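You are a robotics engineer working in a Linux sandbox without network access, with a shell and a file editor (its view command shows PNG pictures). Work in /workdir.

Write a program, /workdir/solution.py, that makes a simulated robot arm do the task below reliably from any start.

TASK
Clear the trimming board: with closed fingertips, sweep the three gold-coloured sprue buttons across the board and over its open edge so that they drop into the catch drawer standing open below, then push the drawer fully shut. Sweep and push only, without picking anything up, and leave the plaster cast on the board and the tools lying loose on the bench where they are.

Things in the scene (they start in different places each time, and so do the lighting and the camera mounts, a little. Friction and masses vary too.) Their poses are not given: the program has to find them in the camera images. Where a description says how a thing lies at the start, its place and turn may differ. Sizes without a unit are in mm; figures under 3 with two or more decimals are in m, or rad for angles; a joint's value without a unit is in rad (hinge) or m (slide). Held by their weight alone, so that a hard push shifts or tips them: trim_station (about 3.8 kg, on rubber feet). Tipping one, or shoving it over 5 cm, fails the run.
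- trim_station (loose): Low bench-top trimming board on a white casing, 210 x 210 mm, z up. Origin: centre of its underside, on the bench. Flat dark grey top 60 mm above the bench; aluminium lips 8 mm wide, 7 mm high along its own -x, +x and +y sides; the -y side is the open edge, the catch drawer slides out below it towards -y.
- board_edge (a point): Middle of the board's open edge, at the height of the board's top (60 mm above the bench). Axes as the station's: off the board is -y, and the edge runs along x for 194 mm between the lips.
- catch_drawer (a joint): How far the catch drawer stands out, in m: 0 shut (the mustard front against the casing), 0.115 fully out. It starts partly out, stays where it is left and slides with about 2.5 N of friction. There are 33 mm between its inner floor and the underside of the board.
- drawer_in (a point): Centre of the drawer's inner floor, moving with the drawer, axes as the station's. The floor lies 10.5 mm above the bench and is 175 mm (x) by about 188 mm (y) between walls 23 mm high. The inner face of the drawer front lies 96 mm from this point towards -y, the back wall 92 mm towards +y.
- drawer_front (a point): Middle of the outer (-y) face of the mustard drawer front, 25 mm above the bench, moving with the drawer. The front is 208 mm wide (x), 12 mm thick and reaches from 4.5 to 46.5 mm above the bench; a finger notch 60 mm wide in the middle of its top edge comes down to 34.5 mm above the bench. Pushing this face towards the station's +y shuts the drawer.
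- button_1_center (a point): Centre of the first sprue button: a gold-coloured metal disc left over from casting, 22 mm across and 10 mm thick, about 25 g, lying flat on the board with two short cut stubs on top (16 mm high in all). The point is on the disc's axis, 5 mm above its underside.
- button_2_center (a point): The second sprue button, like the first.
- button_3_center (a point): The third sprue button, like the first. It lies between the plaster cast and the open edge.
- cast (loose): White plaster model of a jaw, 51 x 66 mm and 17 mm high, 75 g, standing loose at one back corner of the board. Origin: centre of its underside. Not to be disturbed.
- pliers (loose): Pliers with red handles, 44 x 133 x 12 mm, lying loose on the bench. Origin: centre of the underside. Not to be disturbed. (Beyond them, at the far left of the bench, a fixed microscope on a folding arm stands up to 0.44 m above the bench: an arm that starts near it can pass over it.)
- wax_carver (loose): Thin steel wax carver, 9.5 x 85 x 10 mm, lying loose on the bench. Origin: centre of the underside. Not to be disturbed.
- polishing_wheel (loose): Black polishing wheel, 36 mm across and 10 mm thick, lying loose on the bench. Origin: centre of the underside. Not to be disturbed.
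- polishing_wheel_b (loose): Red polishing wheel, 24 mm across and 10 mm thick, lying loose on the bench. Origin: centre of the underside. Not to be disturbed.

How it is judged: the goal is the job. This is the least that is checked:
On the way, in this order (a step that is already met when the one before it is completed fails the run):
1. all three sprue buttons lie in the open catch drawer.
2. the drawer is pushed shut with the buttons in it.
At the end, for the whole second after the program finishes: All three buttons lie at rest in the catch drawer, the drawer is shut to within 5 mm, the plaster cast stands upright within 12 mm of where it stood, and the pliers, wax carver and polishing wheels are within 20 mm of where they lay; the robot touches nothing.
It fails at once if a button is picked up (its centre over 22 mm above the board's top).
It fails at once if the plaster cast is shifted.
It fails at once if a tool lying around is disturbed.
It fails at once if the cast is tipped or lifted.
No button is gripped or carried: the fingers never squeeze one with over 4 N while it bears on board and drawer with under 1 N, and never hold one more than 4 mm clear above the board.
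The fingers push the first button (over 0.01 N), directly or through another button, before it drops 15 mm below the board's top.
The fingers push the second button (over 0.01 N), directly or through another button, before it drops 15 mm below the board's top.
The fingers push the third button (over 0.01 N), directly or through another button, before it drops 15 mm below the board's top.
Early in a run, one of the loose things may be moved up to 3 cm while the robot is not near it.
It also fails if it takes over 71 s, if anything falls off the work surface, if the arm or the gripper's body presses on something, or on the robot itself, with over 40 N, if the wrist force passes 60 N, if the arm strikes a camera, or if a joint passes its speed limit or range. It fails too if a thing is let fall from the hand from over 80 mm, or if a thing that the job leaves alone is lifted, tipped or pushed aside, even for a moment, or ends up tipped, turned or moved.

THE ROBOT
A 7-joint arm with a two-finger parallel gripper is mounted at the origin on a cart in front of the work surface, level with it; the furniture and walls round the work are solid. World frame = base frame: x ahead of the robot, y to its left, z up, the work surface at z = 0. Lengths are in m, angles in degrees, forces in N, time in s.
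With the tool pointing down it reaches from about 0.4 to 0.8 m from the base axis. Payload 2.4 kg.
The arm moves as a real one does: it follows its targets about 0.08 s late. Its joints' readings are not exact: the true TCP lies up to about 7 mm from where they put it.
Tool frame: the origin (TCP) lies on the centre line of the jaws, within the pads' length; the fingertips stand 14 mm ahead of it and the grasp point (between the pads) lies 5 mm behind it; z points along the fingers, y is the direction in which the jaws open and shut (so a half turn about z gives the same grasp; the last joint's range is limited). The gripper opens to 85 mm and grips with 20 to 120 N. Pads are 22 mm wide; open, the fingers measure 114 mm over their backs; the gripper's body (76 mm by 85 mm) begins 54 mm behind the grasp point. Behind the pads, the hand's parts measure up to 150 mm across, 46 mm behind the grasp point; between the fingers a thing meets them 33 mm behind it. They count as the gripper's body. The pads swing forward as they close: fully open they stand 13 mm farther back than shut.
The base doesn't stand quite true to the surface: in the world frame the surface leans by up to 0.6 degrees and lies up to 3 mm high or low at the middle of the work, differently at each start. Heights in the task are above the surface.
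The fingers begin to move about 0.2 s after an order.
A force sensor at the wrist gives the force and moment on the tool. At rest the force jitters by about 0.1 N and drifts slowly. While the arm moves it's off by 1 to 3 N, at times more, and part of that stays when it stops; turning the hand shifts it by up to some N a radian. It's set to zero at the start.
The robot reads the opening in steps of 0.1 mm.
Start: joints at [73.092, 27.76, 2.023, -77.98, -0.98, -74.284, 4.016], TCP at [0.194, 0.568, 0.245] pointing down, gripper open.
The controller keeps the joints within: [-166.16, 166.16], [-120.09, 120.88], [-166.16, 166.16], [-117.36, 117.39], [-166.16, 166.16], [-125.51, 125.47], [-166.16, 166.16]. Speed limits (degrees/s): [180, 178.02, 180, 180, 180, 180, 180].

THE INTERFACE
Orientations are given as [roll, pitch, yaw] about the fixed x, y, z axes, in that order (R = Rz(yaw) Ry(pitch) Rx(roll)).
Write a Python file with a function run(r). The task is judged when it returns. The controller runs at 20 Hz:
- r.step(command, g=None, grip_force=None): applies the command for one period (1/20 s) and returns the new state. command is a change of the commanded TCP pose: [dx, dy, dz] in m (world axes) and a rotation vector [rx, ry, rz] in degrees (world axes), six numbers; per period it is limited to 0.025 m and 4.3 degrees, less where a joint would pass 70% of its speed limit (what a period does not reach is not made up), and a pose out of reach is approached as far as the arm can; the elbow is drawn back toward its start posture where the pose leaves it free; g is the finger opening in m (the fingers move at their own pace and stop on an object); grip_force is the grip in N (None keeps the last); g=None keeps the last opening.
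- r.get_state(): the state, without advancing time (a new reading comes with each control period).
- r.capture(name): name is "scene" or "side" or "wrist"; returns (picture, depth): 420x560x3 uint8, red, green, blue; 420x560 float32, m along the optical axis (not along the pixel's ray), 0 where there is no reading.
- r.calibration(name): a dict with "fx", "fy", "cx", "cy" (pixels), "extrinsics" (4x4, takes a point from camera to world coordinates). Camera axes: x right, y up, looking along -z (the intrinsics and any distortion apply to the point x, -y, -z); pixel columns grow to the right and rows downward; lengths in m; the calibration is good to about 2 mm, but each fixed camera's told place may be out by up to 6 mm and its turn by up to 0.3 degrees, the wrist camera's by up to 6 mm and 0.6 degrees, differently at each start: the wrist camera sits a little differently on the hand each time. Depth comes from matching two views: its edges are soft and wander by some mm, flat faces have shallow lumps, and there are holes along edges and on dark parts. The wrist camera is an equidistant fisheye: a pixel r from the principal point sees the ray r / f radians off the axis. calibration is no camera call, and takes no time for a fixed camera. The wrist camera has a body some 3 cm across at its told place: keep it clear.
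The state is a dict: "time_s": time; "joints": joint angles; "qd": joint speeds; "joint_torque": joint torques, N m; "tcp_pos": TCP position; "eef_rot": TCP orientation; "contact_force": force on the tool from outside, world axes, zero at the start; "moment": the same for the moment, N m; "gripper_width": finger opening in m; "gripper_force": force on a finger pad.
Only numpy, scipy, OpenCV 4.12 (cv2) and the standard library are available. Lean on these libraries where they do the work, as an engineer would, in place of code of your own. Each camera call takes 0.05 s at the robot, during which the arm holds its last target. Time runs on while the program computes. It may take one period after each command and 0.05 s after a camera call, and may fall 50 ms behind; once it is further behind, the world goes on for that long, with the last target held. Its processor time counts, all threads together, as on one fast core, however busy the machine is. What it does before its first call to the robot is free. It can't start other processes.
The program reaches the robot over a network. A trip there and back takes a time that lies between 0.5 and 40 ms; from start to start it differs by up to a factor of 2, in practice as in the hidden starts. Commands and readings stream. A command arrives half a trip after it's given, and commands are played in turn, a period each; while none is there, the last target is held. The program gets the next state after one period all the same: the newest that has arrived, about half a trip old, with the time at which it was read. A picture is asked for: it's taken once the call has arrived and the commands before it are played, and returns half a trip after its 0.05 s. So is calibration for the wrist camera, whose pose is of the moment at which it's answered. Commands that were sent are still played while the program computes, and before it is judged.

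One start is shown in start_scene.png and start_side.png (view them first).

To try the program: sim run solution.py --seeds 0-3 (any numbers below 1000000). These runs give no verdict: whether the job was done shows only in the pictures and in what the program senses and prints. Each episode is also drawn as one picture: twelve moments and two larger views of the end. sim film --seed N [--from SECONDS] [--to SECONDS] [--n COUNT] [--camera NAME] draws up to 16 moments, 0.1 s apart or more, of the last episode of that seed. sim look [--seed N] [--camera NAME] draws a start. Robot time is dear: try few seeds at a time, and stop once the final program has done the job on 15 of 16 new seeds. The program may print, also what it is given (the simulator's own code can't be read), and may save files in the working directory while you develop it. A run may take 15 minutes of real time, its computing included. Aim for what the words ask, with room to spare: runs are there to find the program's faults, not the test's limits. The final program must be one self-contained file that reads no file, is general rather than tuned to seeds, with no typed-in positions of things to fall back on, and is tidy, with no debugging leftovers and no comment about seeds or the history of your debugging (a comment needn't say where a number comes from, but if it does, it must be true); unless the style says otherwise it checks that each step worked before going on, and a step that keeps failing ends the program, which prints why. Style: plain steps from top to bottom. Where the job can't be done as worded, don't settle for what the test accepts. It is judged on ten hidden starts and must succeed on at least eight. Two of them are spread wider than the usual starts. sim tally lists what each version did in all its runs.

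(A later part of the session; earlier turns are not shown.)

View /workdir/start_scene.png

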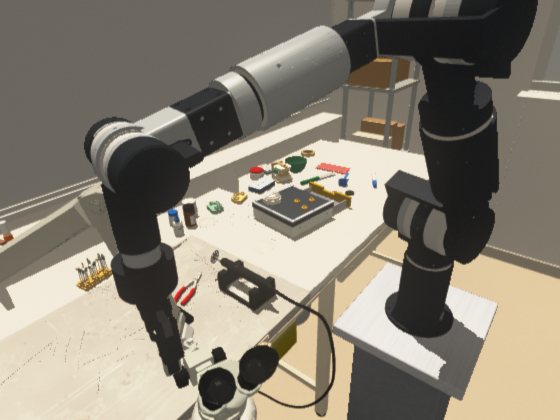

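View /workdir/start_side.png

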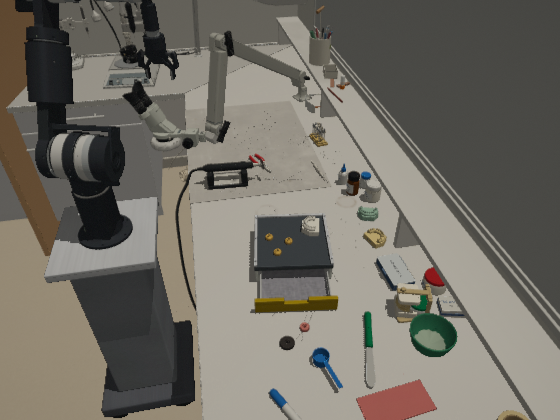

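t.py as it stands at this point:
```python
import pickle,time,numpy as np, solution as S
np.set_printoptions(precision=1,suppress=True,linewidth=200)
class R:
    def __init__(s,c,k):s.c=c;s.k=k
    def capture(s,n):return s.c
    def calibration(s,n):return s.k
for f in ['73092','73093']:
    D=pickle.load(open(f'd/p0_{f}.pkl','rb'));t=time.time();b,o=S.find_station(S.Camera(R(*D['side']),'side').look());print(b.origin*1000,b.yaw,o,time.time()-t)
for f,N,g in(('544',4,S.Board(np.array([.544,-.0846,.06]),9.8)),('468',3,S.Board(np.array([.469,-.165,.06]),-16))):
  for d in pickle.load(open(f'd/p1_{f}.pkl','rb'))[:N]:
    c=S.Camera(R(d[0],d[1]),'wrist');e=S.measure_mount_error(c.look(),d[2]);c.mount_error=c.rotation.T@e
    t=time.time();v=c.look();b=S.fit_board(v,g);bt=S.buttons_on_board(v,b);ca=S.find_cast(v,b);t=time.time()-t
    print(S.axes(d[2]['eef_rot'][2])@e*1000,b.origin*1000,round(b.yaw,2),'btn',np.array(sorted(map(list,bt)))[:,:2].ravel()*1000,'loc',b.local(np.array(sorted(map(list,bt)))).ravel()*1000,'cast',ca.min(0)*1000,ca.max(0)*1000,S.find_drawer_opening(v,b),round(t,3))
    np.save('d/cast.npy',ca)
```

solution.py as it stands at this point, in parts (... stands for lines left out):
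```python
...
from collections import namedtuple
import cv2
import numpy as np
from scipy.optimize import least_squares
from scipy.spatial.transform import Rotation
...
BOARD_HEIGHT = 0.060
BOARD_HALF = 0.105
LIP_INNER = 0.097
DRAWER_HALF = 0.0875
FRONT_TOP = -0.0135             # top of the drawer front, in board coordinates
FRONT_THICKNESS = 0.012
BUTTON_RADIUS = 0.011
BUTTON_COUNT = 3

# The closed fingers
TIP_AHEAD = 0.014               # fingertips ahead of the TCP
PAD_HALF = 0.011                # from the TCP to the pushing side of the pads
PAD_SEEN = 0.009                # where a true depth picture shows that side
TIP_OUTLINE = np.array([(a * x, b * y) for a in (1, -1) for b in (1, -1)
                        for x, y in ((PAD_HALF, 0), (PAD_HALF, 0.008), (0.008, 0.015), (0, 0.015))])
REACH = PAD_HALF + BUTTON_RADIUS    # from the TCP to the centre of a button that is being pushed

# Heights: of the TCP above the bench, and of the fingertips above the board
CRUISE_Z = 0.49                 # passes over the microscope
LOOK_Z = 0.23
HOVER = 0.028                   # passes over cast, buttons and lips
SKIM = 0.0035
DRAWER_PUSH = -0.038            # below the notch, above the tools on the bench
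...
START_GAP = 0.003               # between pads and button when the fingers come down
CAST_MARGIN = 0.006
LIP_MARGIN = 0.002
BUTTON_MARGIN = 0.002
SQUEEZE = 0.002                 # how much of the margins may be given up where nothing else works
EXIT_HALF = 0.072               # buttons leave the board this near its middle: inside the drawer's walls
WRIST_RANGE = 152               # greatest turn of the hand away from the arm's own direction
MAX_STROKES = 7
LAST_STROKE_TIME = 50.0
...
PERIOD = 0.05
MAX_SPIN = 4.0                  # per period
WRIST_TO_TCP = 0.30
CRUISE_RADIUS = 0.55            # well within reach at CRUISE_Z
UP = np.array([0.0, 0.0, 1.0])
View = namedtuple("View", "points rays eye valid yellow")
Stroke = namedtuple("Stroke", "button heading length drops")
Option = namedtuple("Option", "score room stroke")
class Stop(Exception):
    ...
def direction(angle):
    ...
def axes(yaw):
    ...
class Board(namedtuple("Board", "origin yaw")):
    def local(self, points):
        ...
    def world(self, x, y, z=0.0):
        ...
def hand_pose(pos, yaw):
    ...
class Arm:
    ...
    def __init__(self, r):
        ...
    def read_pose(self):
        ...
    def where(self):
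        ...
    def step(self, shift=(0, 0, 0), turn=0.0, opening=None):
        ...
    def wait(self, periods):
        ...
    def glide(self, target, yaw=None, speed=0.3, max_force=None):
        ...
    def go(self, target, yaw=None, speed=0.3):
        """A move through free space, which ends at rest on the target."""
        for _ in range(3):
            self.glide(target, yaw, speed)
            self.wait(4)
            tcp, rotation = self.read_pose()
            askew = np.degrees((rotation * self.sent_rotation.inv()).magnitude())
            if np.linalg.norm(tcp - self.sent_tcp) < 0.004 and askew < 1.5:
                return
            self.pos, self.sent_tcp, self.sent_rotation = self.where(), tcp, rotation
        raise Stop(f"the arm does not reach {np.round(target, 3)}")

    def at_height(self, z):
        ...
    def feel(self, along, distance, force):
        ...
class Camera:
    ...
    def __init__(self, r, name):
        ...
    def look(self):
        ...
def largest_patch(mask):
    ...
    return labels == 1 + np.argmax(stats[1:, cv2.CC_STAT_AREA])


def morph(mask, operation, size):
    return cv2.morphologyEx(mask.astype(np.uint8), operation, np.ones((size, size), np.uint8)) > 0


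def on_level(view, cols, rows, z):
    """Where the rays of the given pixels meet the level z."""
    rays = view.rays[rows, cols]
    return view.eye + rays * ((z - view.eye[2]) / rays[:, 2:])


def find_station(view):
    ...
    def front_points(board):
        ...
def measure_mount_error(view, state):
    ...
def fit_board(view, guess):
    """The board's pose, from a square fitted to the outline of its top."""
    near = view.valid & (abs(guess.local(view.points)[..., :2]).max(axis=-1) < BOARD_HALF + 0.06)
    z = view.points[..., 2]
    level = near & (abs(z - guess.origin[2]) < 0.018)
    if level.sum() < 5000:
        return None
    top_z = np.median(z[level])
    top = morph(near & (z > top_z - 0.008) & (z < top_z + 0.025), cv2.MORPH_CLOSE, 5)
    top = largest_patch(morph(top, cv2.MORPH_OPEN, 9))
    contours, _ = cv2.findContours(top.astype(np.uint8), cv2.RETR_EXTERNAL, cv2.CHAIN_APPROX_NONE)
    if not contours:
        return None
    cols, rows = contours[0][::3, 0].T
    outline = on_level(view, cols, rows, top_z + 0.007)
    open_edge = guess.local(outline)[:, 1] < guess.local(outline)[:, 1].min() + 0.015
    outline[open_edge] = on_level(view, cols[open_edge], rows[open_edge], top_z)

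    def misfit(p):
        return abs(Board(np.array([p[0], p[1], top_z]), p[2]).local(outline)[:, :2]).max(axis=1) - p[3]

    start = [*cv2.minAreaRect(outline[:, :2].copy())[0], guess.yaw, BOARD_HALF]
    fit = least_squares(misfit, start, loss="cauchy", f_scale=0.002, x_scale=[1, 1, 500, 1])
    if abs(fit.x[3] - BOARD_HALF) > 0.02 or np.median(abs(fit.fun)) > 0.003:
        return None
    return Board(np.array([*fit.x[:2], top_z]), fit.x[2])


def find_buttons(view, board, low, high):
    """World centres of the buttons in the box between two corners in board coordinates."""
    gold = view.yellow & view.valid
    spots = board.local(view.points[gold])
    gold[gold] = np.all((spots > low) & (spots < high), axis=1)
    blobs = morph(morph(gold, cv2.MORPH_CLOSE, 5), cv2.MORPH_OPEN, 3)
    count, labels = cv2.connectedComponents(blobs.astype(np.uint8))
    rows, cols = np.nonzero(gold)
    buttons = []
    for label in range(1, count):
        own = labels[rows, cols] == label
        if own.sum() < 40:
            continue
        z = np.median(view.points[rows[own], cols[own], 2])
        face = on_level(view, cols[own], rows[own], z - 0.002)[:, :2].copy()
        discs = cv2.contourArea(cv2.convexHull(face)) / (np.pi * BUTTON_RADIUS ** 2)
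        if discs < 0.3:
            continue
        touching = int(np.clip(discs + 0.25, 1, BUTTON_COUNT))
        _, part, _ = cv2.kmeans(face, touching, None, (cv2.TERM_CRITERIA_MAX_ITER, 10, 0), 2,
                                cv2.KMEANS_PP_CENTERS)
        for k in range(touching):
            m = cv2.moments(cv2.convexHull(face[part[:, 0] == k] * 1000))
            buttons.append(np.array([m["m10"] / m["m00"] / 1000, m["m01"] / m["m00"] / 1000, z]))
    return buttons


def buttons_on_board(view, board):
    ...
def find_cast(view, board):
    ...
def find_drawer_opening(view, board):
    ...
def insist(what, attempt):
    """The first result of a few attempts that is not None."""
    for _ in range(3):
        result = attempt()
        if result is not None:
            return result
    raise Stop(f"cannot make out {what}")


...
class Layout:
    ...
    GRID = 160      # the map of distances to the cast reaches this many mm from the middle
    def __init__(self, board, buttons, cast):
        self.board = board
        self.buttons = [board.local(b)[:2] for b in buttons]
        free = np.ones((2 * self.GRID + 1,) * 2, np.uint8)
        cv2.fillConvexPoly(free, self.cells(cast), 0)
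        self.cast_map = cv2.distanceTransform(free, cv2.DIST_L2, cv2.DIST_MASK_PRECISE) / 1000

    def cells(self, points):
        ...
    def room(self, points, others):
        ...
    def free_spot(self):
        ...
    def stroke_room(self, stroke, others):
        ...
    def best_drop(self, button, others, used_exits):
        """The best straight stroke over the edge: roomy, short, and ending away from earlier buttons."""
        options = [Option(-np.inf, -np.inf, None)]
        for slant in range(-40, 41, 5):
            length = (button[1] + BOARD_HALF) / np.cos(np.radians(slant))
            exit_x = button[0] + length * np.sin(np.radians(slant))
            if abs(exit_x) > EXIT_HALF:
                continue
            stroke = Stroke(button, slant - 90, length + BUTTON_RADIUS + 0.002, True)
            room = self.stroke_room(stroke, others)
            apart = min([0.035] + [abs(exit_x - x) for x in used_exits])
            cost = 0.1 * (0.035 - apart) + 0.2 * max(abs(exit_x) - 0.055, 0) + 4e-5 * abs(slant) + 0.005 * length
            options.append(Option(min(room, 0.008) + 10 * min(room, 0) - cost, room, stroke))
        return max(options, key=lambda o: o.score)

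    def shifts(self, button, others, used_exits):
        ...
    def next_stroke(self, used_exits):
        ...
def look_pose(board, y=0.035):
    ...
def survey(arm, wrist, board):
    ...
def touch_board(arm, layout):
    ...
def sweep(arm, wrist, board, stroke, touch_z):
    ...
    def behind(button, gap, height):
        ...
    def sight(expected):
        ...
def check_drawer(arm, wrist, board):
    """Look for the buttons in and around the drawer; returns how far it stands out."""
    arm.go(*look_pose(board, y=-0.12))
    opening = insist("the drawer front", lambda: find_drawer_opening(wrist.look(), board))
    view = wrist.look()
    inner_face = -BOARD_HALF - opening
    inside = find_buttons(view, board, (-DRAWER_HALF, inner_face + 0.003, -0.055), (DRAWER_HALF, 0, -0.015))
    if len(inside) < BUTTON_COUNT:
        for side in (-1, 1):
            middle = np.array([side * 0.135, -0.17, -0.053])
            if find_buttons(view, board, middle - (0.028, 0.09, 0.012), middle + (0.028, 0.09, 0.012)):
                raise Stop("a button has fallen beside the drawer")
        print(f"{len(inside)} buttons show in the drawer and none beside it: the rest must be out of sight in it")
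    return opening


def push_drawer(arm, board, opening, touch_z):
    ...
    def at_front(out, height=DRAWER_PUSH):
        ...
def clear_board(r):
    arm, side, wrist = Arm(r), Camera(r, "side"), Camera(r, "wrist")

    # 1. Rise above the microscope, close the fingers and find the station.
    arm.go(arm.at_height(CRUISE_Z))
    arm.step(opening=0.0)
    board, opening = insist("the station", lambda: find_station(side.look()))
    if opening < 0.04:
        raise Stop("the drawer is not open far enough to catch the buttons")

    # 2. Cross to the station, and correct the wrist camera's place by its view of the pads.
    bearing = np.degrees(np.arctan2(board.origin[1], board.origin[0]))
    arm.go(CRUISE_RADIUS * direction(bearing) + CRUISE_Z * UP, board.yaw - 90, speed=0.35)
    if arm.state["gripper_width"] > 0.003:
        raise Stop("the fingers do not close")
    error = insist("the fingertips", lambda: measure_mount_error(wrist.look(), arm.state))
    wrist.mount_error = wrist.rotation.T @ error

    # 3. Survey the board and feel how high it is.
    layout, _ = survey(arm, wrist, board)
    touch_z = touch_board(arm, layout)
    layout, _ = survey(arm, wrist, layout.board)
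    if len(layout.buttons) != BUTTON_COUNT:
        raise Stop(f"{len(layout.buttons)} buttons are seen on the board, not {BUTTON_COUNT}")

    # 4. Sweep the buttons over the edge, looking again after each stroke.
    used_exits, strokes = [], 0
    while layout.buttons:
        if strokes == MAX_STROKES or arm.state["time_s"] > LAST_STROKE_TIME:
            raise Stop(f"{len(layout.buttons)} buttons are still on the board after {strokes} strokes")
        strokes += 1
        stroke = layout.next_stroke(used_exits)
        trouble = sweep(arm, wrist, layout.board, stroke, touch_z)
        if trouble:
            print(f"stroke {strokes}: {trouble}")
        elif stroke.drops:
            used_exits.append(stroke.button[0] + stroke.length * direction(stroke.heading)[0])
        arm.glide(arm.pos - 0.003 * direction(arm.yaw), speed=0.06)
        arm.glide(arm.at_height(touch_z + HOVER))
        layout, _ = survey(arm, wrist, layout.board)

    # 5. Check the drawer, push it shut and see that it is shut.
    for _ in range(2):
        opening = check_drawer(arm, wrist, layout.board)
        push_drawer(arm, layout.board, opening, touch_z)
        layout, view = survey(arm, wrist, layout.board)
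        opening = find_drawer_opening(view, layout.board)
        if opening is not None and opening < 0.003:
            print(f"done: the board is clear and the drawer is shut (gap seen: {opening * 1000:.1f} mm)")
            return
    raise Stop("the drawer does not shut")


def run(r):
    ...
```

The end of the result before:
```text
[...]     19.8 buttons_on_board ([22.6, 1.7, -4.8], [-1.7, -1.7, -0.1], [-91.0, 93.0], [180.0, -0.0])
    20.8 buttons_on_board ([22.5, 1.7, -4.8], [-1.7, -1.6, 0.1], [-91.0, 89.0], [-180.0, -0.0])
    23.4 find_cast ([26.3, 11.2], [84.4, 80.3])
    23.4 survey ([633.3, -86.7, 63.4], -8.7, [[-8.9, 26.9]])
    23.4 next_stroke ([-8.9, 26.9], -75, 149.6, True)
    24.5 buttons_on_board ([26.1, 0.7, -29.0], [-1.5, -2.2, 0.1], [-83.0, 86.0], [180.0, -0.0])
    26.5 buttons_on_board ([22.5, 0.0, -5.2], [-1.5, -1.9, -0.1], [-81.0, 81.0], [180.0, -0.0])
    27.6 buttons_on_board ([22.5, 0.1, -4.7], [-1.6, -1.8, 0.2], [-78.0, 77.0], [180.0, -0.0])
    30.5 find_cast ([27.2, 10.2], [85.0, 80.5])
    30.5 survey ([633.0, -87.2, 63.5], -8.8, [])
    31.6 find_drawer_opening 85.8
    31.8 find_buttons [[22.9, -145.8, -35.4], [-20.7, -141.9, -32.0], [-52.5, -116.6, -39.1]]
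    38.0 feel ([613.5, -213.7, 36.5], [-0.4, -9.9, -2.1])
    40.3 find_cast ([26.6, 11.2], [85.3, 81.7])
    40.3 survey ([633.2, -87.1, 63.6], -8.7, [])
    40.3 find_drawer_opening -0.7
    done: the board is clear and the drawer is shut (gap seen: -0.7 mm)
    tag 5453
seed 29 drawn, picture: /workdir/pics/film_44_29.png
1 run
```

```bash
cd /workdir; python3 - <<'E'
s=open('solution.py').read()
s=s.replace("length = (button[1] + BOARD_HALF) / np.cos","length = max(button[1] + BOARD_HALF, 0) / np.cos")
s=s.replace('''    layout, _ = survey(arm, wrist, layout.board)
    if len(layout.buttons) != BUTTON_COUNT:
        raise Stop(f"{len(layout.buttons)} buttons are seen on the board, not {BUTTON_COUNT}")
''','''    for _ in range(3):
        layout, _ = survey(arm, wrist, layout.board)
        if len(layout.buttons) == BUTTON_COUNT:
            break
    else:
        raise Stop(f"{len(layout.buttons)} buttons are seen on the board, not {BUTTON_COUNT}")
    cast_start = layout.cast_centre
''')
s=s.replace('''            print(f"done: the board is clear and the drawer is shut (gap seen: {opening * 1000:.1f} mm)")
''','''            cast_shift = np.linalg.norm(layout.cast_centre - cast_start)
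            print(f"done in {strokes} strokes: drawer gap {opening * 1000:.1f} mm, "
                  f"cast seen {cast_shift * 1000:.1f} mm from where it stood")
''')
s=s.replace('''        free = np.ones(''','''        self.cast_centre = centroid(cast)
        free = np.ones(''')
s=s.replace('''        for k in range(touching):
            m = cv2.moments(cv2.convexHull(face[part[:, 0] == k] * 1000))
            buttons.append(np.array([m["m10"] / m["m00"] / 1000, m["m01"] / m["m00"] / 1000, z]))
''','''        buttons += [np.array([*centroid(face[part[:, 0] == k]), z]) for k in range(touching)]
''')
s=s.replace('''def on_level(''','''def centroid(points):
    """The middle of the area that points in a plane span."""
    m = cv2.moments(cv2.convexHull(points * 1000))
    return np.array([m["m10"], m["m01"]]) / m["m00"] / 1000 if m["m00"] else points.mean(axis=0)


def on_level(''')
s=s.replace('''        print(f"{len(inside)} buttons show in the drawer and none beside it: the rest must be out of sight in it")
''','''    print(f"the board is clear; {len(inside)} buttons show in the uncovered part of the drawer")
''')
s=s.replace('''    open_edge = guess.local(outline)[:, 1] < guess.local(outline)[:, 1].min() + 0.015
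''','''    backward = guess.local(outline)[:, 1]
    open_edge = backward < backward.min() + 0.015       # lies lower than the lips
''')
s=s.replace("# where a true depth picture shows that side","# where that side shows in a correctly placed depth picture")
open('solution.py','w').write(s)
E
python3 t.py | cut -c1-120; cat solution.py; sim run solution.py --seeds 100-103
```

```text
[ 467.3 -165.1   60. ] -15.642242431640625 0.11286669056809662 0.023706436157226562
[544.8 -86.2  60. ] 7.5946807861328125 0.09621760181723513 0.01624751091003418
[-0.7  3.1  0. ] [539.1 -82.7  58.3] 10.65 btn [ 513.2  -61.4  543.9 -111.2  592.3 -146.9] loc [-21.5  25.7   9.5  -0.5 
[-0.8  3.2  0. ] [540.  -83.7  58.8] 10.55 btn [ 514.4  -62.4  544.9 -112.2  593.1 -147.6] loc [-21.4  25.6  10.1  -0.5 
[-0.7  3.2  0. ] [541.  -82.4  57.9] 10.52 btn [ 514.8  -60.9  545.6 -110.7  593.7 -146.4] loc [-21.8  25.9   9.5  -0.6 
[-0.8  3.   0. ] [540.1 -86.   59.1] 10.6 btn [ 514.4  -64.4  545.1 -114.   593.2 -149.6] loc [-21.3  26.    9.7  -0.2 -
[-0.6 -2.9  0. ] [ 472.2 -165.2   64.6] -16.11 btn [ 417.5 -205.2  434.6 -114.2  481.8 -134.8] loc [-41.5 -53.7   8.4 -5
[-0.7 -2.6  0. ] [ 471.5 -165.9   64.1] -16.19 btn [ 418.3 -206.3  435.2 -115.5  482.5 -136.1] loc [-39.8 -53.6   8.5 -4
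[-0.6 -2.7  0. ] [ 475.4 -167.    63.3] -16.12 btn [ 420.5 -206.3  437.7 -115.5  484.8 -136.1] loc [-41.8 -53.    8.8 -5
"""Sweep three sprue buttons off the trimming board into the catch drawer, then shut the drawer.

Lengths are in m, angles in degrees, forces in N. "Board coordinates" have the station's axes and
their origin in the middle of the board's top. All pushing is done with the side of the closed
pads, hand pointing down; on the board the wrist camera leads, so that it watches the button.
"""
from collections import namedtuple

import cv2
import numpy as np
from scipy.optimize import least_squares
from scipy.spatial.transform import Rotation

cv2.setNumThreads(1)

# The station
BOARD_HEIGHT = 0.060
BOARD_HALF = 0.105
LIP_INNER = 0.097
DRAWER_HALF = 0.0875
FRONT_TOP = -0.0135             # top of the drawer front, in board coordinates
FRONT_THICKNESS = 0.012
BUTTON_RADIUS = 0.011
BUTTON_COUNT = 3

# The closed fingers
TIP_AHEAD = 0.014               # fingertips ahead of the TCP
PAD_HALF = 0.011                # from the TCP to the pushing side of the pads
PAD_SEEN = 0.009                # where that side shows in a correctly placed depth picture
TIP_OUTLINE = np.array([(a * x, b * y) for a in (1, -1) for b in (1, -1)
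                        for x, y in ((PAD_HALF, 0), (PAD_HALF, 0.008), (0.008, 0.015), (0, 0.015))])
REACH = PAD_HALF + BUTTON_RADIUS    # from the TCP to the centre of a button that is being pushed

# Heights: of the TCP above the bench, and of the fingertips above the board
CRUISE_Z = 0.49                 # passes over the microscope
LOOK_Z = 0.23
HOVER = 0.028                   # passes over cast, buttons and lips
SKIM = 0.0035
DRAWER_PUSH = -0.038            # below the notch, above the tools on the bench

# Strokes
START_GAP = 0.003               # between pads and button when the fingers come down
CAST_MARGIN = 0.006
LIP_MARGIN = 0.002
BUTTON_MARGIN = 0.002
SQUEEZE = 0.002                 # how much of the margins may be given up where nothing else works
EXIT_HALF = 0.072               # buttons leave the board this near its middle: inside the drawer's walls
WRIST_RANGE = 152               # greatest turn of the hand away from the arm's own direction
MAX_STROKES = 7
LAST_STROKE_TIME = 50.0

# The arm
PERIOD = 0.05
MAX_SPIN = 4.0                  # per period
WRIST_TO_TCP = 0.30
CRUISE_RADIUS = 0.55            # well within reach at CRUISE_Z

UP = np.array([0.0, 0.0, 1.0])

View = namedtuple("View", "points rays eye valid yellow")
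Stroke = namedtuple("Stroke", "button heading length drops")
Option = namedtuple("Option", "score room stroke")


class Stop(Exception):
    """The job cannot go on; the message says why."""


def direction(angle):
    return np.array([np.cos(np.radians(angle)), np.sin(np.radians(angle)), 0.0])


def axes(yaw):
    """Rows: the x, y and z axes of a frame turned by yaw about the vertical."""
    return np.array([direction(yaw), direction(yaw + 90), UP])


class Board(namedtuple("Board", "origin yaw")):
    def local(self, points):
        return np.einsum("ij,...j->...i", axes(self.yaw), points - self.origin)

    def world(self, x, y, z=0.0):
        return self.origin + np.array([x, y, z]) @ axes(self.yaw)


# ---------------------------------------------------------------- moving

def hand_pose(pos, yaw):
    """TCP and orientation that put the fingertips where those of an upright hand at pos would be.

    Low down near the base the elbow cannot fold far enough for an upright hand, so there the hand
    leans outward about its fingertips, and rises by as much as their edge dips.
    """
    radius = np.hypot(*pos[:2])
    sine = np.clip((0.475 - 0.4 * pos[2] - radius) / WRIST_TO_TCP, 0, 0.35)
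    lean = Rotation.from_rotvec(np.arcsin(sine) * np.array([-pos[1], pos[0], 0]) / radius)
    tcp = pos + TIP_AHEAD * (lean.apply(UP) - UP) + PAD_HALF * sine * UP
    return tcp, lean * Rotation.from_euler("xyz", [180, 0, yaw], degrees=True)


class Arm:
    """Moves the hand in straight lines and keeps track of the commanded pose."""

    def __init__(self, r):
        self.r = r
        self.state = r.get_state()
        self.sent_tcp, self.sent_rotation = self.read_pose()
        self.pos, self.yaw = self.sent_tcp, float(self.state["eef_rot"][2])

    def read_pose(self):
        return np.array(self.state["tcp_pos"]), Rotation.from_euler("xyz", self.state["eef_rot"], degrees=True)

    def where(self):
        """The measured counterpart of pos."""
        return self.pos + self.state["tcp_pos"] - self.sent_tcp

    def step(self, shift=(0, 0, 0), turn=0.0, opening=None):
        self.pos, self.yaw = self.pos + shift, self.yaw + turn
        tcp, rotation = hand_pose(self.pos, self.yaw)
        spin = (rotation * self.sent_rotation.inv()).as_rotvec(degrees=True)
        spin /= max(1.0, np.linalg.norm(spin) / MAX_SPIN)
        self.state = self.r.step([*(tcp - self.sent_tcp), *spin], opening)
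        self.sent_tcp, self.sent_rotation = tcp, Rotation.from_rotvec(spin, degrees=True) * self.sent_rotation

    def wait(self, periods):
        for _ in range(periods):
            self.step()

    def glide(self, target, yaw=None, speed=0.3, max_force=None):
        """Go to target with soft ends. Returns False if it backed off from a force over max_force."""
        shift = target - self.pos
        turn = 0.0 if yaw is None else yaw - self.yaw
        cruise = int(np.ceil(max(np.linalg.norm(shift) / (speed * PERIOD), abs(turn) / MAX_SPIN, 1)))
        ramp = 7 if speed > 0.1 else 3
        rest_force = self.state["contact_force"]
        for share in np.convolve(np.ones(cruise) / cruise, np.ones(ramp) / ramp):
            self.step(shift * share, turn * share)
            if max_force and np.linalg.norm(self.state["contact_force"] - rest_force) > max_force:
                self.step(self.where() - self.pos - 0.002 * shift / np.linalg.norm(shift))
                return False
        return True

    def go(self, target, yaw=None, speed=0.3):
        """A move through free space, which ends at rest on the target."""
        for _ in range(3):
            self.glide(target, yaw, speed)
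            self.wait(4)
            tcp, rotation = self.read_pose()
            askew = np.degrees((rotation * self.sent_rotation.inv()).magnitude())
            if np.linalg.norm(tcp - self.sent_tcp) < 0.004 and askew < 1.5:
                return
            self.pos, self.sent_tcp, self.sent_rotation = self.where(), tcp, rotation
        raise Stop(f"the arm does not reach {np.round(target, 3)}")

    def at_height(self, z):
        return np.array([*self.pos[:2], z])

    def feel(self, along, distance, force):
        """Creep along a unit vector until the resistance rises by force; returns that place, or None."""
        creep = 0.0003
        resistance = []
        for _ in range(int(distance / creep)):
            self.step(along * creep)
            resistance.append(-self.state["contact_force"] @ along)
            if resistance[-1] - np.median(resistance) > force:
                contact = self.where()
                self.step(-0.003 * along)
                return contact
        return None


# ---------------------------------------------------------------- seeing

class Camera:
    """Turns a camera's pictures into world points, with a mask of what is gold or mustard."""

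    def __init__(self, r, name):
        self.r, self.name = r, name
        self.mount_error = np.zeros(3)      # in the camera's axes
        lens = r.calibration(name)
        rows, cols = np.mgrid[:420, :560]
        x, y = (cols - lens["cx"]) / lens["fx"], (rows - lens["cy"]) / lens["fy"]
        if name == "wrist":
            off_axis = np.maximum(np.hypot(x, y), 1e-9)
            x, y = x * np.tan(off_axis) / off_axis, y * np.tan(off_axis) / off_axis
        self.rays = np.dstack([x, -y, -np.ones_like(x)]).astype(np.float32)
        self.rotation = np.eye(3)

    def look(self):
        picture, depth = self.r.capture(self.name)
        pose = np.asarray(self.r.calibration(self.name)["extrinsics"])
        self.rotation = pose[:3, :3]
        eye = (pose[:3, 3] - self.rotation @ self.mount_error).astype(np.float32)
        rays = cv2.transform(self.rays, self.rotation)
        hsv = cv2.cvtColor(cv2.GaussianBlur(picture, (3, 3), 0.6), cv2.COLOR_RGB2HSV)
        yellow = cv2.inRange(hsv, (9, 85, 30), (35, 255, 255)) > 0
        return View(eye + rays * depth[..., None], rays, eye, depth > 0, yellow)


def largest_patch(mask):
    count, labels, stats, _ = cv2.connectedComponentsWithStats(mask.astype(np.uint8))
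    if count < 2:
        return np.zeros(mask.shape, bool)
    return labels == 1 + np.argmax(stats[1:, cv2.CC_STAT_AREA])


def morph(mask, operation, size):
    return cv2.morphologyEx(mask.astype(np.uint8), operation, np.ones((size, size), np.uint8)) > 0


def centroid(points):
    """The middle of the area that points in a plane span."""
    m = cv2.moments(cv2.convexHull(points * 1000))
    return np.array([m["m10"], m["m01"]]) / m["m00"] / 1000 if m["m00"] else points.mean(axis=0)


def on_level(view, cols, rows, z):
    """Where the rays of the given pixels meet the level z."""
    rays = view.rays[rows, cols]
    return view.eye + rays * ((z - view.eye[2]) / rays[:, 2:])


def find_station(view):
    """The board's rough pose and the drawer's opening, from a view of the whole bench."""
    cell = 0.005
    level = view.points[view.valid & (abs(view.points[..., 2] - BOARD_HEIGHT) < 0.022)]
    plan, edges, _ = np.histogram2d(level[:, 0], level[:, 1], np.arange(-1, 1, cell))
    top = largest_patch(morph(morph(plan > 0, cv2.MORPH_CLOSE, 3), cv2.MORPH_OPEN, 9))
    if not top.any():
        return None
    centre, size, angle = cv2.minAreaRect((edges[np.argwhere(top)] + cell / 2).astype(np.float32))
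    if max(abs(np.array(size) - 2 * BOARD_HALF)) > 0.05:
        return None

    def front_points(board):
        x, y, z = board.local(view.points[view.valid & view.yellow]).T
        return y[(abs(x) < BOARD_HALF) & (y < -BOARD_HALF) & (y > -0.26) & (z > -0.045) & (z < 0)]

    board = max((Board(np.array([*centre, BOARD_HEIGHT]), (angle + turn) % 360 - 180)
                 for turn in (0, 90, 180, 270)), key=lambda b: len(front_points(b)))
    front = front_points(board)
    if len(front) < 100:
        return None
    return board, -np.median(front) - BOARD_HALF - FRONT_THICKNESS


def measure_mount_error(view, state):
    """How far from their true place the wrist camera sees the closed pads (world axes)."""
    hand = axes(state["eef_rot"][2])
    x, y, z = hand @ (view.points[view.valid & (view.points[..., 2] > state["tcp_pos"][2] - 0.002)]
                      - state["tcp_pos"]).T
    fingers = (z < 0.014) & (abs(y) < 0.025) & (abs(x - PAD_SEEN) < 0.012)
    if fingers.sum() < 200:
        return None
    side = fingers & (x > np.percentile(x[fingers], 90) - 0.002)
    error = np.array([np.median(x[side]) - PAD_SEEN, np.mean(np.percentile(y[side], [20, 80])), 0])
    return error @ hand if np.linalg.norm(error) < 0.01 else None


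def fit_board(view, guess):
    """The board's pose, from a square fitted to the outline of its top."""
    near = view.valid & (abs(guess.local(view.points)[..., :2]).max(axis=-1) < BOARD_HALF + 0.06)
    z = view.points[..., 2]
    level = near & (abs(z - guess.origin[2]) < 0.018)
    if level.sum() < 5000:
        return None
    top_z = np.median(z[level])
    top = morph(near & (z > top_z - 0.008) & (z < top_z + 0.025), cv2.MORPH_CLOSE, 5)
    top = largest_patch(morph(top, cv2.MORPH_OPEN, 9))
    contours, _ = cv2.findContours(top.astype(np.uint8), cv2.RETR_EXTERNAL, cv2.CHAIN_APPROX_NONE)
    if not contours:
        return None
    cols, rows = contours[0][::3, 0].T
    outline = on_level(view, cols, rows, top_z + 0.007)
    backward = guess.local(outline)[:, 1]
    open_edge = backward < backward.min() + 0.015       # lies lower than the lips
    outline[open_edge] = on_level(view, cols[open_edge], rows[open_edge], top_z)

    def misfit(p):
        return abs(Board(np.array([p[0], p[1], top_z]), p[2]).local(outline)[:, :2]).max(axis=1) - p[3]

    start = [*cv2.minAreaRect(outline[:, :2].copy())[0], guess.yaw, BOARD_HALF]
    fit = least_squares(misfit, start, loss="cauchy", f_scale=0.002, x_scale=[1, 1, 500, 1])
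    if abs(fit.x[3] - BOARD_HALF) > 0.02 or np.median(abs(fit.fun)) > 0.003:
        return None
    return Board(np.array([*fit.x[:2], top_z]), fit.x[2])


def find_buttons(view, board, low, high):
    """World centres of the buttons in the box between two corners in board coordinates."""
    gold = view.yellow & view.valid
    spots = board.local(view.points[gold])
    gold[gold] = np.all((spots > low) & (spots < high), axis=1)
    blobs = morph(morph(gold, cv2.MORPH_CLOSE, 5), cv2.MORPH_OPEN, 3)
    count, labels = cv2.connectedComponents(blobs.astype(np.uint8))
    rows, cols = np.nonzero(gold)
    buttons = []
    for label in range(1, count):
        own = labels[rows, cols] == label
        if own.sum() < 40:
            continue
        z = np.median(view.points[rows[own], cols[own], 2])
        face = on_level(view, cols[own], rows[own], z - 0.002)[:, :2].copy()
        discs = cv2.contourArea(cv2.convexHull(face)) / (np.pi * BUTTON_RADIUS ** 2)
        if discs < 0.3:
            continue
        touching = int(np.clip(discs + 0.25, 1, BUTTON_COUNT))
        _, part, _ = cv2.kmeans(face, touching, None, (cv2.TERM_CRITERIA_MAX_ITER, 10, 0), 2,
                                cv2.KMEANS_PP_CENTERS)
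        buttons += [np.array([*centroid(face[part[:, 0] == k]), z]) for k in range(touching)]
    return buttons


def buttons_on_board(view, board):
    return find_buttons(view, board, (-BOARD_HALF, -BOARD_HALF - 0.01, -0.006),
                        (BOARD_HALF, BOARD_HALF, 0.025))


def find_cast(view, board):
    """The cast's outline in board coordinates."""
    x, y, z = np.moveaxis(board.local(view.points), -1, 0)
    raised = view.valid & (np.maximum(abs(x), abs(y)) < LIP_INNER - 0.004) & (z > 0.0045) & (z < 0.03)
    raised &= ~morph(view.yellow & (z < 0.02), cv2.MORPH_DILATE, 3)
    cast = largest_patch(morph(morph(raised, cv2.MORPH_CLOSE, 3), cv2.MORPH_OPEN, 9)) & raised
    if cast.sum() < 1000:
        return None
    return cv2.convexHull(np.column_stack([x[cast], y[cast]]).astype(np.float32))[:, 0]


def find_drawer_opening(view, board):
    """How far the drawer stands out, from the top face of its front."""
    x, y, z = board.local(view.points[view.valid & view.yellow]).T
    top = (abs(x) < BOARD_HALF) & (y < -BOARD_HALF + 0.003) & (y > -0.26) & (abs(z - FRONT_TOP) < 0.006)
    if top.sum() < 200:
        return None
    return -np.median(y[top]) - BOARD_HALF - FRONT_THICKNESS / 2


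def insist(what, attempt):
    """The first result of a few attempts that is not None."""
    for _ in range(3):
        result = attempt()
        if result is not None:
            return result
    raise Stop(f"cannot make out {what}")


# ---------------------------------------------------------------- planning, in board coordinates

class Layout:
    """What lies on the board, and the room that it leaves for strokes."""

    GRID = 160      # the map of distances to the cast reaches this many mm from the middle

    def __init__(self, board, buttons, cast):
        self.board = board
        self.buttons = [board.local(b)[:2] for b in buttons]
        self.cast_centre = centroid(cast)
        free = np.ones((2 * self.GRID + 1,) * 2, np.uint8)
        cv2.fillConvexPoly(free, self.cells(cast), 0)
        self.cast_map = cv2.distanceTransform(free, cv2.DIST_L2, cv2.DIST_MASK_PRECISE) / 1000

    def cells(self, points):
        return np.clip(np.rint(points * 1000) + self.GRID, 0, 2 * self.GRID).astype(np.int32)

    def room(self, points, others):
        """For each point, its distance to cast, lips and other buttons, less their margins."""
        cols, rows = self.cells(points).T
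        room = np.minimum(self.cast_map[rows, cols] - CAST_MARGIN,
                          LIP_INNER - LIP_MARGIN - np.maximum(abs(points[:, 0]), points[:, 1]))
        for other in others:
            room = np.minimum(room, np.hypot(*(points - other).T) - BUTTON_RADIUS - BUTTON_MARGIN)
        return room

    def free_spot(self):
        """A bare place near the middle of the board."""
        spots = np.mgrid[-0.07:0.071:0.005, -0.07:0.071:0.005].reshape(2, -1).T
        score = np.minimum(self.room(spots, self.buttons), 0.03) - 0.05 * np.hypot(*spots.T)
        return spots[np.argmax(score)]

    def stroke_room(self, stroke, others):
        """The least room that fingers and button have during a stroke; negative if it can't be done."""
        x, y, _ = self.board.world(*stroke.button)
        if abs(np.degrees(np.arctan2(y, x)) - self.board.yaw - stroke.heading) > WRIST_RANGE:
            return -1.0
        frame = axes(stroke.heading)[:2, :2]
        path = stroke.button + np.outer(np.arange(-START_GAP, stroke.length + 0.004, 0.004), frame[0])
        fingers = (path - REACH * frame[0])[:, None] + TIP_OUTLINE @ frame
        return min(self.room(fingers.reshape(-1, 2), others).min(),
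                   self.room(path[2:], others).min() - BUTTON_RADIUS)

    def best_drop(self, button, others, used_exits):
        """The best straight stroke over the edge: roomy, short, and ending away from earlier buttons."""
        options = [Option(-np.inf, -np.inf, None)]
        for slant in range(-40, 41, 5):
            length = max(button[1] + BOARD_HALF, 0) / np.cos(np.radians(slant))
            exit_x = button[0] + length * np.sin(np.radians(slant))
            if abs(exit_x) > EXIT_HALF:
                continue
            stroke = Stroke(button, slant - 90, length + BUTTON_RADIUS + 0.002, True)
            room = self.stroke_room(stroke, others)
            apart = min([0.035] + [abs(exit_x - x) for x in used_exits])
            cost = 0.1 * (0.035 - apart) + 0.2 * max(abs(exit_x) - 0.055, 0) + 4e-5 * abs(slant) + 0.005 * length
            options.append(Option(min(room, 0.008) + 10 * min(room, 0) - cost, room, stroke))
        return max(options, key=lambda o: o.score)

    def shifts(self, button, others, used_exits):
        """Short strokes that leave the button better placed for dropping."""
        present = self.best_drop(button, others, used_exits)
        for heading in range(-180, 1, 5):
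            for length in (0.012, 0.024, 0.04, 0.06):
                stroke = Stroke(button, heading, length, False)
                room = self.stroke_room(stroke, others)
                end = button + length * direction(heading)[:2]
                if room < -SQUEEZE or end[1] < 2 * BUTTON_RADIUS - BOARD_HALF:
                    break
                drop = self.best_drop(end, others, used_exits)
                if drop.room > present.room + 0.002:
                    score = min(room, 0.005) + 10 * min(room, 0) + min(drop.score, 0.004) - 0.02 * length
                    yield Option(score, room, stroke)

    def next_stroke(self, used_exits):
        """A stroke over the edge if there is room for one, else a shift that makes room."""
        cases = [(button, self.buttons[:i] + self.buttons[i + 1:], used_exits)
                 for i, button in enumerate(self.buttons)]
        drops = [self.best_drop(*case) for case in cases]
        options = [drop for drop in drops if drop.room >= 0]
        if not options:
            options = [drop for drop in drops if drop.room >= -SQUEEZE]
            options += [shift for case in cases for shift in self.shifts(*case)]
        if not options:
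            raise Stop("there is no room for the fingers behind the remaining buttons")
        return max(options, key=lambda o: o.score).stroke


# ---------------------------------------------------------------- the steps

def look_pose(board, y=0.035):
    """TCP place and yaw from which the wrist camera looks down on the station."""
    return np.array([*board.world(0, y)[:2], LOOK_Z]), board.yaw - 90


def survey(arm, wrist, board):
    """Look down on the whole board, following it if it isn't where it was; returns its layout and the view."""
    for _ in range(4):
        arm.go(*look_pose(board))
        view = wrist.look()
        found = fit_board(view, board)
        if found is None:
            continue
        centred = np.linalg.norm((found.origin - board.origin)[:2]) < 0.015
        board = found
        cast = find_cast(view, board)
        if centred and cast is not None:
            return Layout(board, buttons_on_board(view, board), cast), view
    raise Stop("cannot make out the board and the cast from above")


def touch_board(arm, layout):
    """The TCP height at which the fingertips touch the board."""
    spot = layout.board.world(*layout.free_spot(), TIP_AHEAD)
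    arm.glide(spot + HOVER * UP)
    arm.go(spot + 0.010 * UP, speed=0.06)
    contact = arm.feel(-UP, 0.022, force=3.0)
    arm.glide(spot + HOVER * UP)
    if contact is None:
        raise Stop("the fingertips do not find the board")
    return contact[2]


def sweep(arm, wrist, board, stroke, touch_z):
    """Come down behind a button and push it in stages, lining up on it before each.

    Returns what went wrong, or None.
    """
    yaw = board.yaw + stroke.heading
    ahead, left, _ = axes(yaw)

    def behind(button, gap, height):
        return np.array([*(button - (REACH + gap) * ahead)[:2], touch_z + height])

    def sight(expected):
        seen = buttons_on_board(wrist.look(), board)
        return next((b for b in seen if np.linalg.norm((b - expected)[:2]) < 0.010), None)

    planned = board.world(*stroke.button)
    arm.go(behind(planned, START_GAP, HOVER), yaw)
    start = sight(planned)
    if start is None:
        return "the button is not where it was"
    arm.glide(behind(start, START_GAP, 0.019), speed=0.08)
    if not arm.glide(behind(start, START_GAP, SKIM), speed=0.03, max_force=6):
        return "the fingers came down on something"

    stages = int(np.ceil(stroke.length / 0.05))
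    aside = 0.0
    for stage in range(1, stages + 1):
        goal = start + ahead * stroke.length * stage / stages + left * aside
        if not arm.glide(behind(goal, 0, SKIM), speed=0.07, max_force=8):
            return "the push was blocked"
        arm.wait(3)
        if stage == stages:
            return None
        button = sight(goal)
        if button is None or abs((button - start) @ left) > 0.008:
            return "the button slipped off the pads"
        if abs((button - goal) @ left) > 0.0025:
            aside = (button - start) @ left
            arm.glide(behind(goal, 0.002, SKIM), speed=0.05)
            arm.glide(behind(goal + left * ((button - goal) @ left), 0.002, SKIM), speed=0.05)


def check_drawer(arm, wrist, board):
    """Look for the buttons in and around the drawer; returns how far it stands out."""
    arm.go(*look_pose(board, y=-0.12))
    opening = insist("the drawer front", lambda: find_drawer_opening(wrist.look(), board))
    view = wrist.look()
    inner_face = -BOARD_HALF - opening
    inside = find_buttons(view, board, (-DRAWER_HALF, inner_face + 0.003, -0.055), (DRAWER_HALF, 0, -0.015))
    if len(inside) < BUTTON_COUNT:
        for side in (-1, 1):
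            middle = np.array([side * 0.135, -0.17, -0.053])
            if find_buttons(view, board, middle - (0.028, 0.09, 0.012), middle + (0.028, 0.09, 0.012)):
                raise Stop("a button has fallen beside the drawer")
    print(f"the board is clear; {len(inside)} buttons show in the uncovered part of the drawer")
    return opening


def push_drawer(arm, board, opening, touch_z):
    """Push the middle of the drawer front until it meets the casing, then draw back and rise."""
    inward = direction(board.yaw + 90)

    def at_front(out, height=DRAWER_PUSH):
        return np.array([*board.world(0, -BOARD_HALF - FRONT_THICKNESS - PAD_HALF - out)[:2], touch_z + height])

    arm.go(at_front(opening + 0.012, HOVER), board.yaw - 90)
    if not arm.glide(at_front(opening + 0.012), speed=0.06, max_force=6):
        print("the fingers came down on something before the drawer")
    elif not (arm.glide(at_front(opening - 0.002), speed=0.03, max_force=12)
              and arm.glide(at_front(min(0.008, opening - 0.002)), speed=0.05, max_force=12)):
        print("the drawer stuck on its way in")
    elif arm.feel(inward, 0.018, force=4.0) is None:
        print("the drawer's stop was not felt")
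    arm.glide(arm.pos - 0.012 * inward, speed=0.06)
    arm.glide(arm.at_height(touch_z + HOVER))


def clear_board(r):
    arm, side, wrist = Arm(r), Camera(r, "side"), Camera(r, "wrist")

    # 1. Rise above the microscope, close the fingers and find the station.
    arm.go(arm.at_height(CRUISE_Z))
    arm.step(opening=0.0)
    board, opening = insist("the station", lambda: find_station(side.look()))
    if opening < 0.04:
        raise Stop("the drawer is not open far enough to catch the buttons")

    # 2. Cross to the station, and correct the wrist camera's place by its view of the pads.
    bearing = np.degrees(np.arctan2(board.origin[1], board.origin[0]))
    arm.go(CRUISE_RADIUS * direction(bearing) + CRUISE_Z * UP, board.yaw - 90, speed=0.35)
    if arm.state["gripper_width"] > 0.003:
        raise Stop("the fingers do not close")
    error = insist("the fingertips", lambda: measure_mount_error(wrist.look(), arm.state))
    wrist.mount_error = wrist.rotation.T @ error

    # 3. Survey the board and feel how high it is.
    layout, _ = survey(arm, wrist, board)
    touch_z = touch_board(arm, layout)
    for _ in range(3):
        layout, _ = survey(arm, wrist, layout.board)
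        if len(layout.buttons) == BUTTON_COUNT:
            break
    else:
        raise Stop(f"{len(layout.buttons)} buttons are seen on the board, not {BUTTON_COUNT}")
    cast_start = layout.cast_centre

    # 4. Sweep the buttons over the edge, looking again after each stroke.
    used_exits, strokes = [], 0
    while layout.buttons:
        if strokes == MAX_STROKES or arm.state["time_s"] > LAST_STROKE_TIME:
            raise Stop(f"{len(layout.buttons)} buttons are still on the board after {strokes} strokes")
        strokes += 1
        stroke = layout.next_stroke(used_exits)
        trouble = sweep(arm, wrist, layout.board, stroke, touch_z)
        if trouble:
            print(f"stroke {strokes}: {trouble}")
        elif stroke.drops:
            used_exits.append(stroke.button[0] + stroke.length * direction(stroke.heading)[0])
        arm.glide(arm.pos - 0.003 * direction(arm.yaw), speed=0.06)
        arm.glide(arm.at_height(touch_z + HOVER))
        layout, _ = survey(arm, wrist, layout.board)

    # 5. Check the drawer, push it shut and see that it is shut.
    for _ in range(2):
        opening = check_drawer(arm, wrist, layout.board)
        push_drawer(arm, layout.board, opening, touch_z)
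        layout, view = survey(arm, wrist, layout.board)
        opening = find_drawer_opening(view, layout.board)
        if opening is not None and opening < 0.003:
            cast_shift = np.linalg.norm(layout.cast_centre - cast_start)
            print(f"done in {strokes} strokes: drawer gap {opening * 1000:.1f} mm, "
                  f"cast seen {cast_shift * 1000:.1f} mm from where it stood")
            return
    raise Stop("the drawer does not shut")


def run(r):
    try:
        clear_board(r)
    except Stop as reason:
        print(f"stopped: {reason}")
seed 100: ran (41.49 s)
  peaks (forces smoothed over 0.04 s; joint_speed as a share of its limit): {'wrist_N': 7.38, 'joint_speed': 0.44}
  printed:
    the board is clear; 3 buttons show in the uncovered part of the drawer
    done in 3 strokes: drawer gap -0.1 mm, cast seen 0.2 mm from where it stood
seed 101: ran (40.46 s)
  peaks (forces smoothed over 0.04 s; joint_speed as a share of its limit): {'wrist_N': 9.51, 'joint_speed': 0.3}
  printed:
    the board is clear; 3 buttons show in the uncovered part of the drawer
    done in 3 strokes: drawer gap -0.3 mm, cast seen 0.6 mm from where it stood
seed 102: ran (38.51 s, 0.1 s of it while the program computed)
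  peaks (forces smoothed over 0.04 s; joint_speed as a share of its limit): {'wrist_N': 9.73, 'joint_speed': 0.34}
  printed:
    the board is clear; 3 buttons show in the uncovered part of the drawer
    done in 3 strokes: drawer gap 0.1 mm, cast seen 0.5 mm from where it stood
seed 103: ran (40.78 s)
  peaks (forces smoothed over 0.04 s; joint_speed as a share of its limit): {'wrist_N': 8.19, 'joint_speed': 0.34}
  printed:
    the board is clear; 3 buttons show in the uncovered part of the drawer
    done in 3 strokes: drawer gap -0.6 mm, cast seen 1.0 mm from where it stood
seed 100 drawn, picture: /workdir/pics/film_48_100.png
seed 101 drawn, picture: /workdir/pics/film_48_101.png
seed 102 drawn, picture: /workdir/pics/film_48_102.png
seed 103 drawn, picture: /workdir/pics/film_48_103.png
4 run
```

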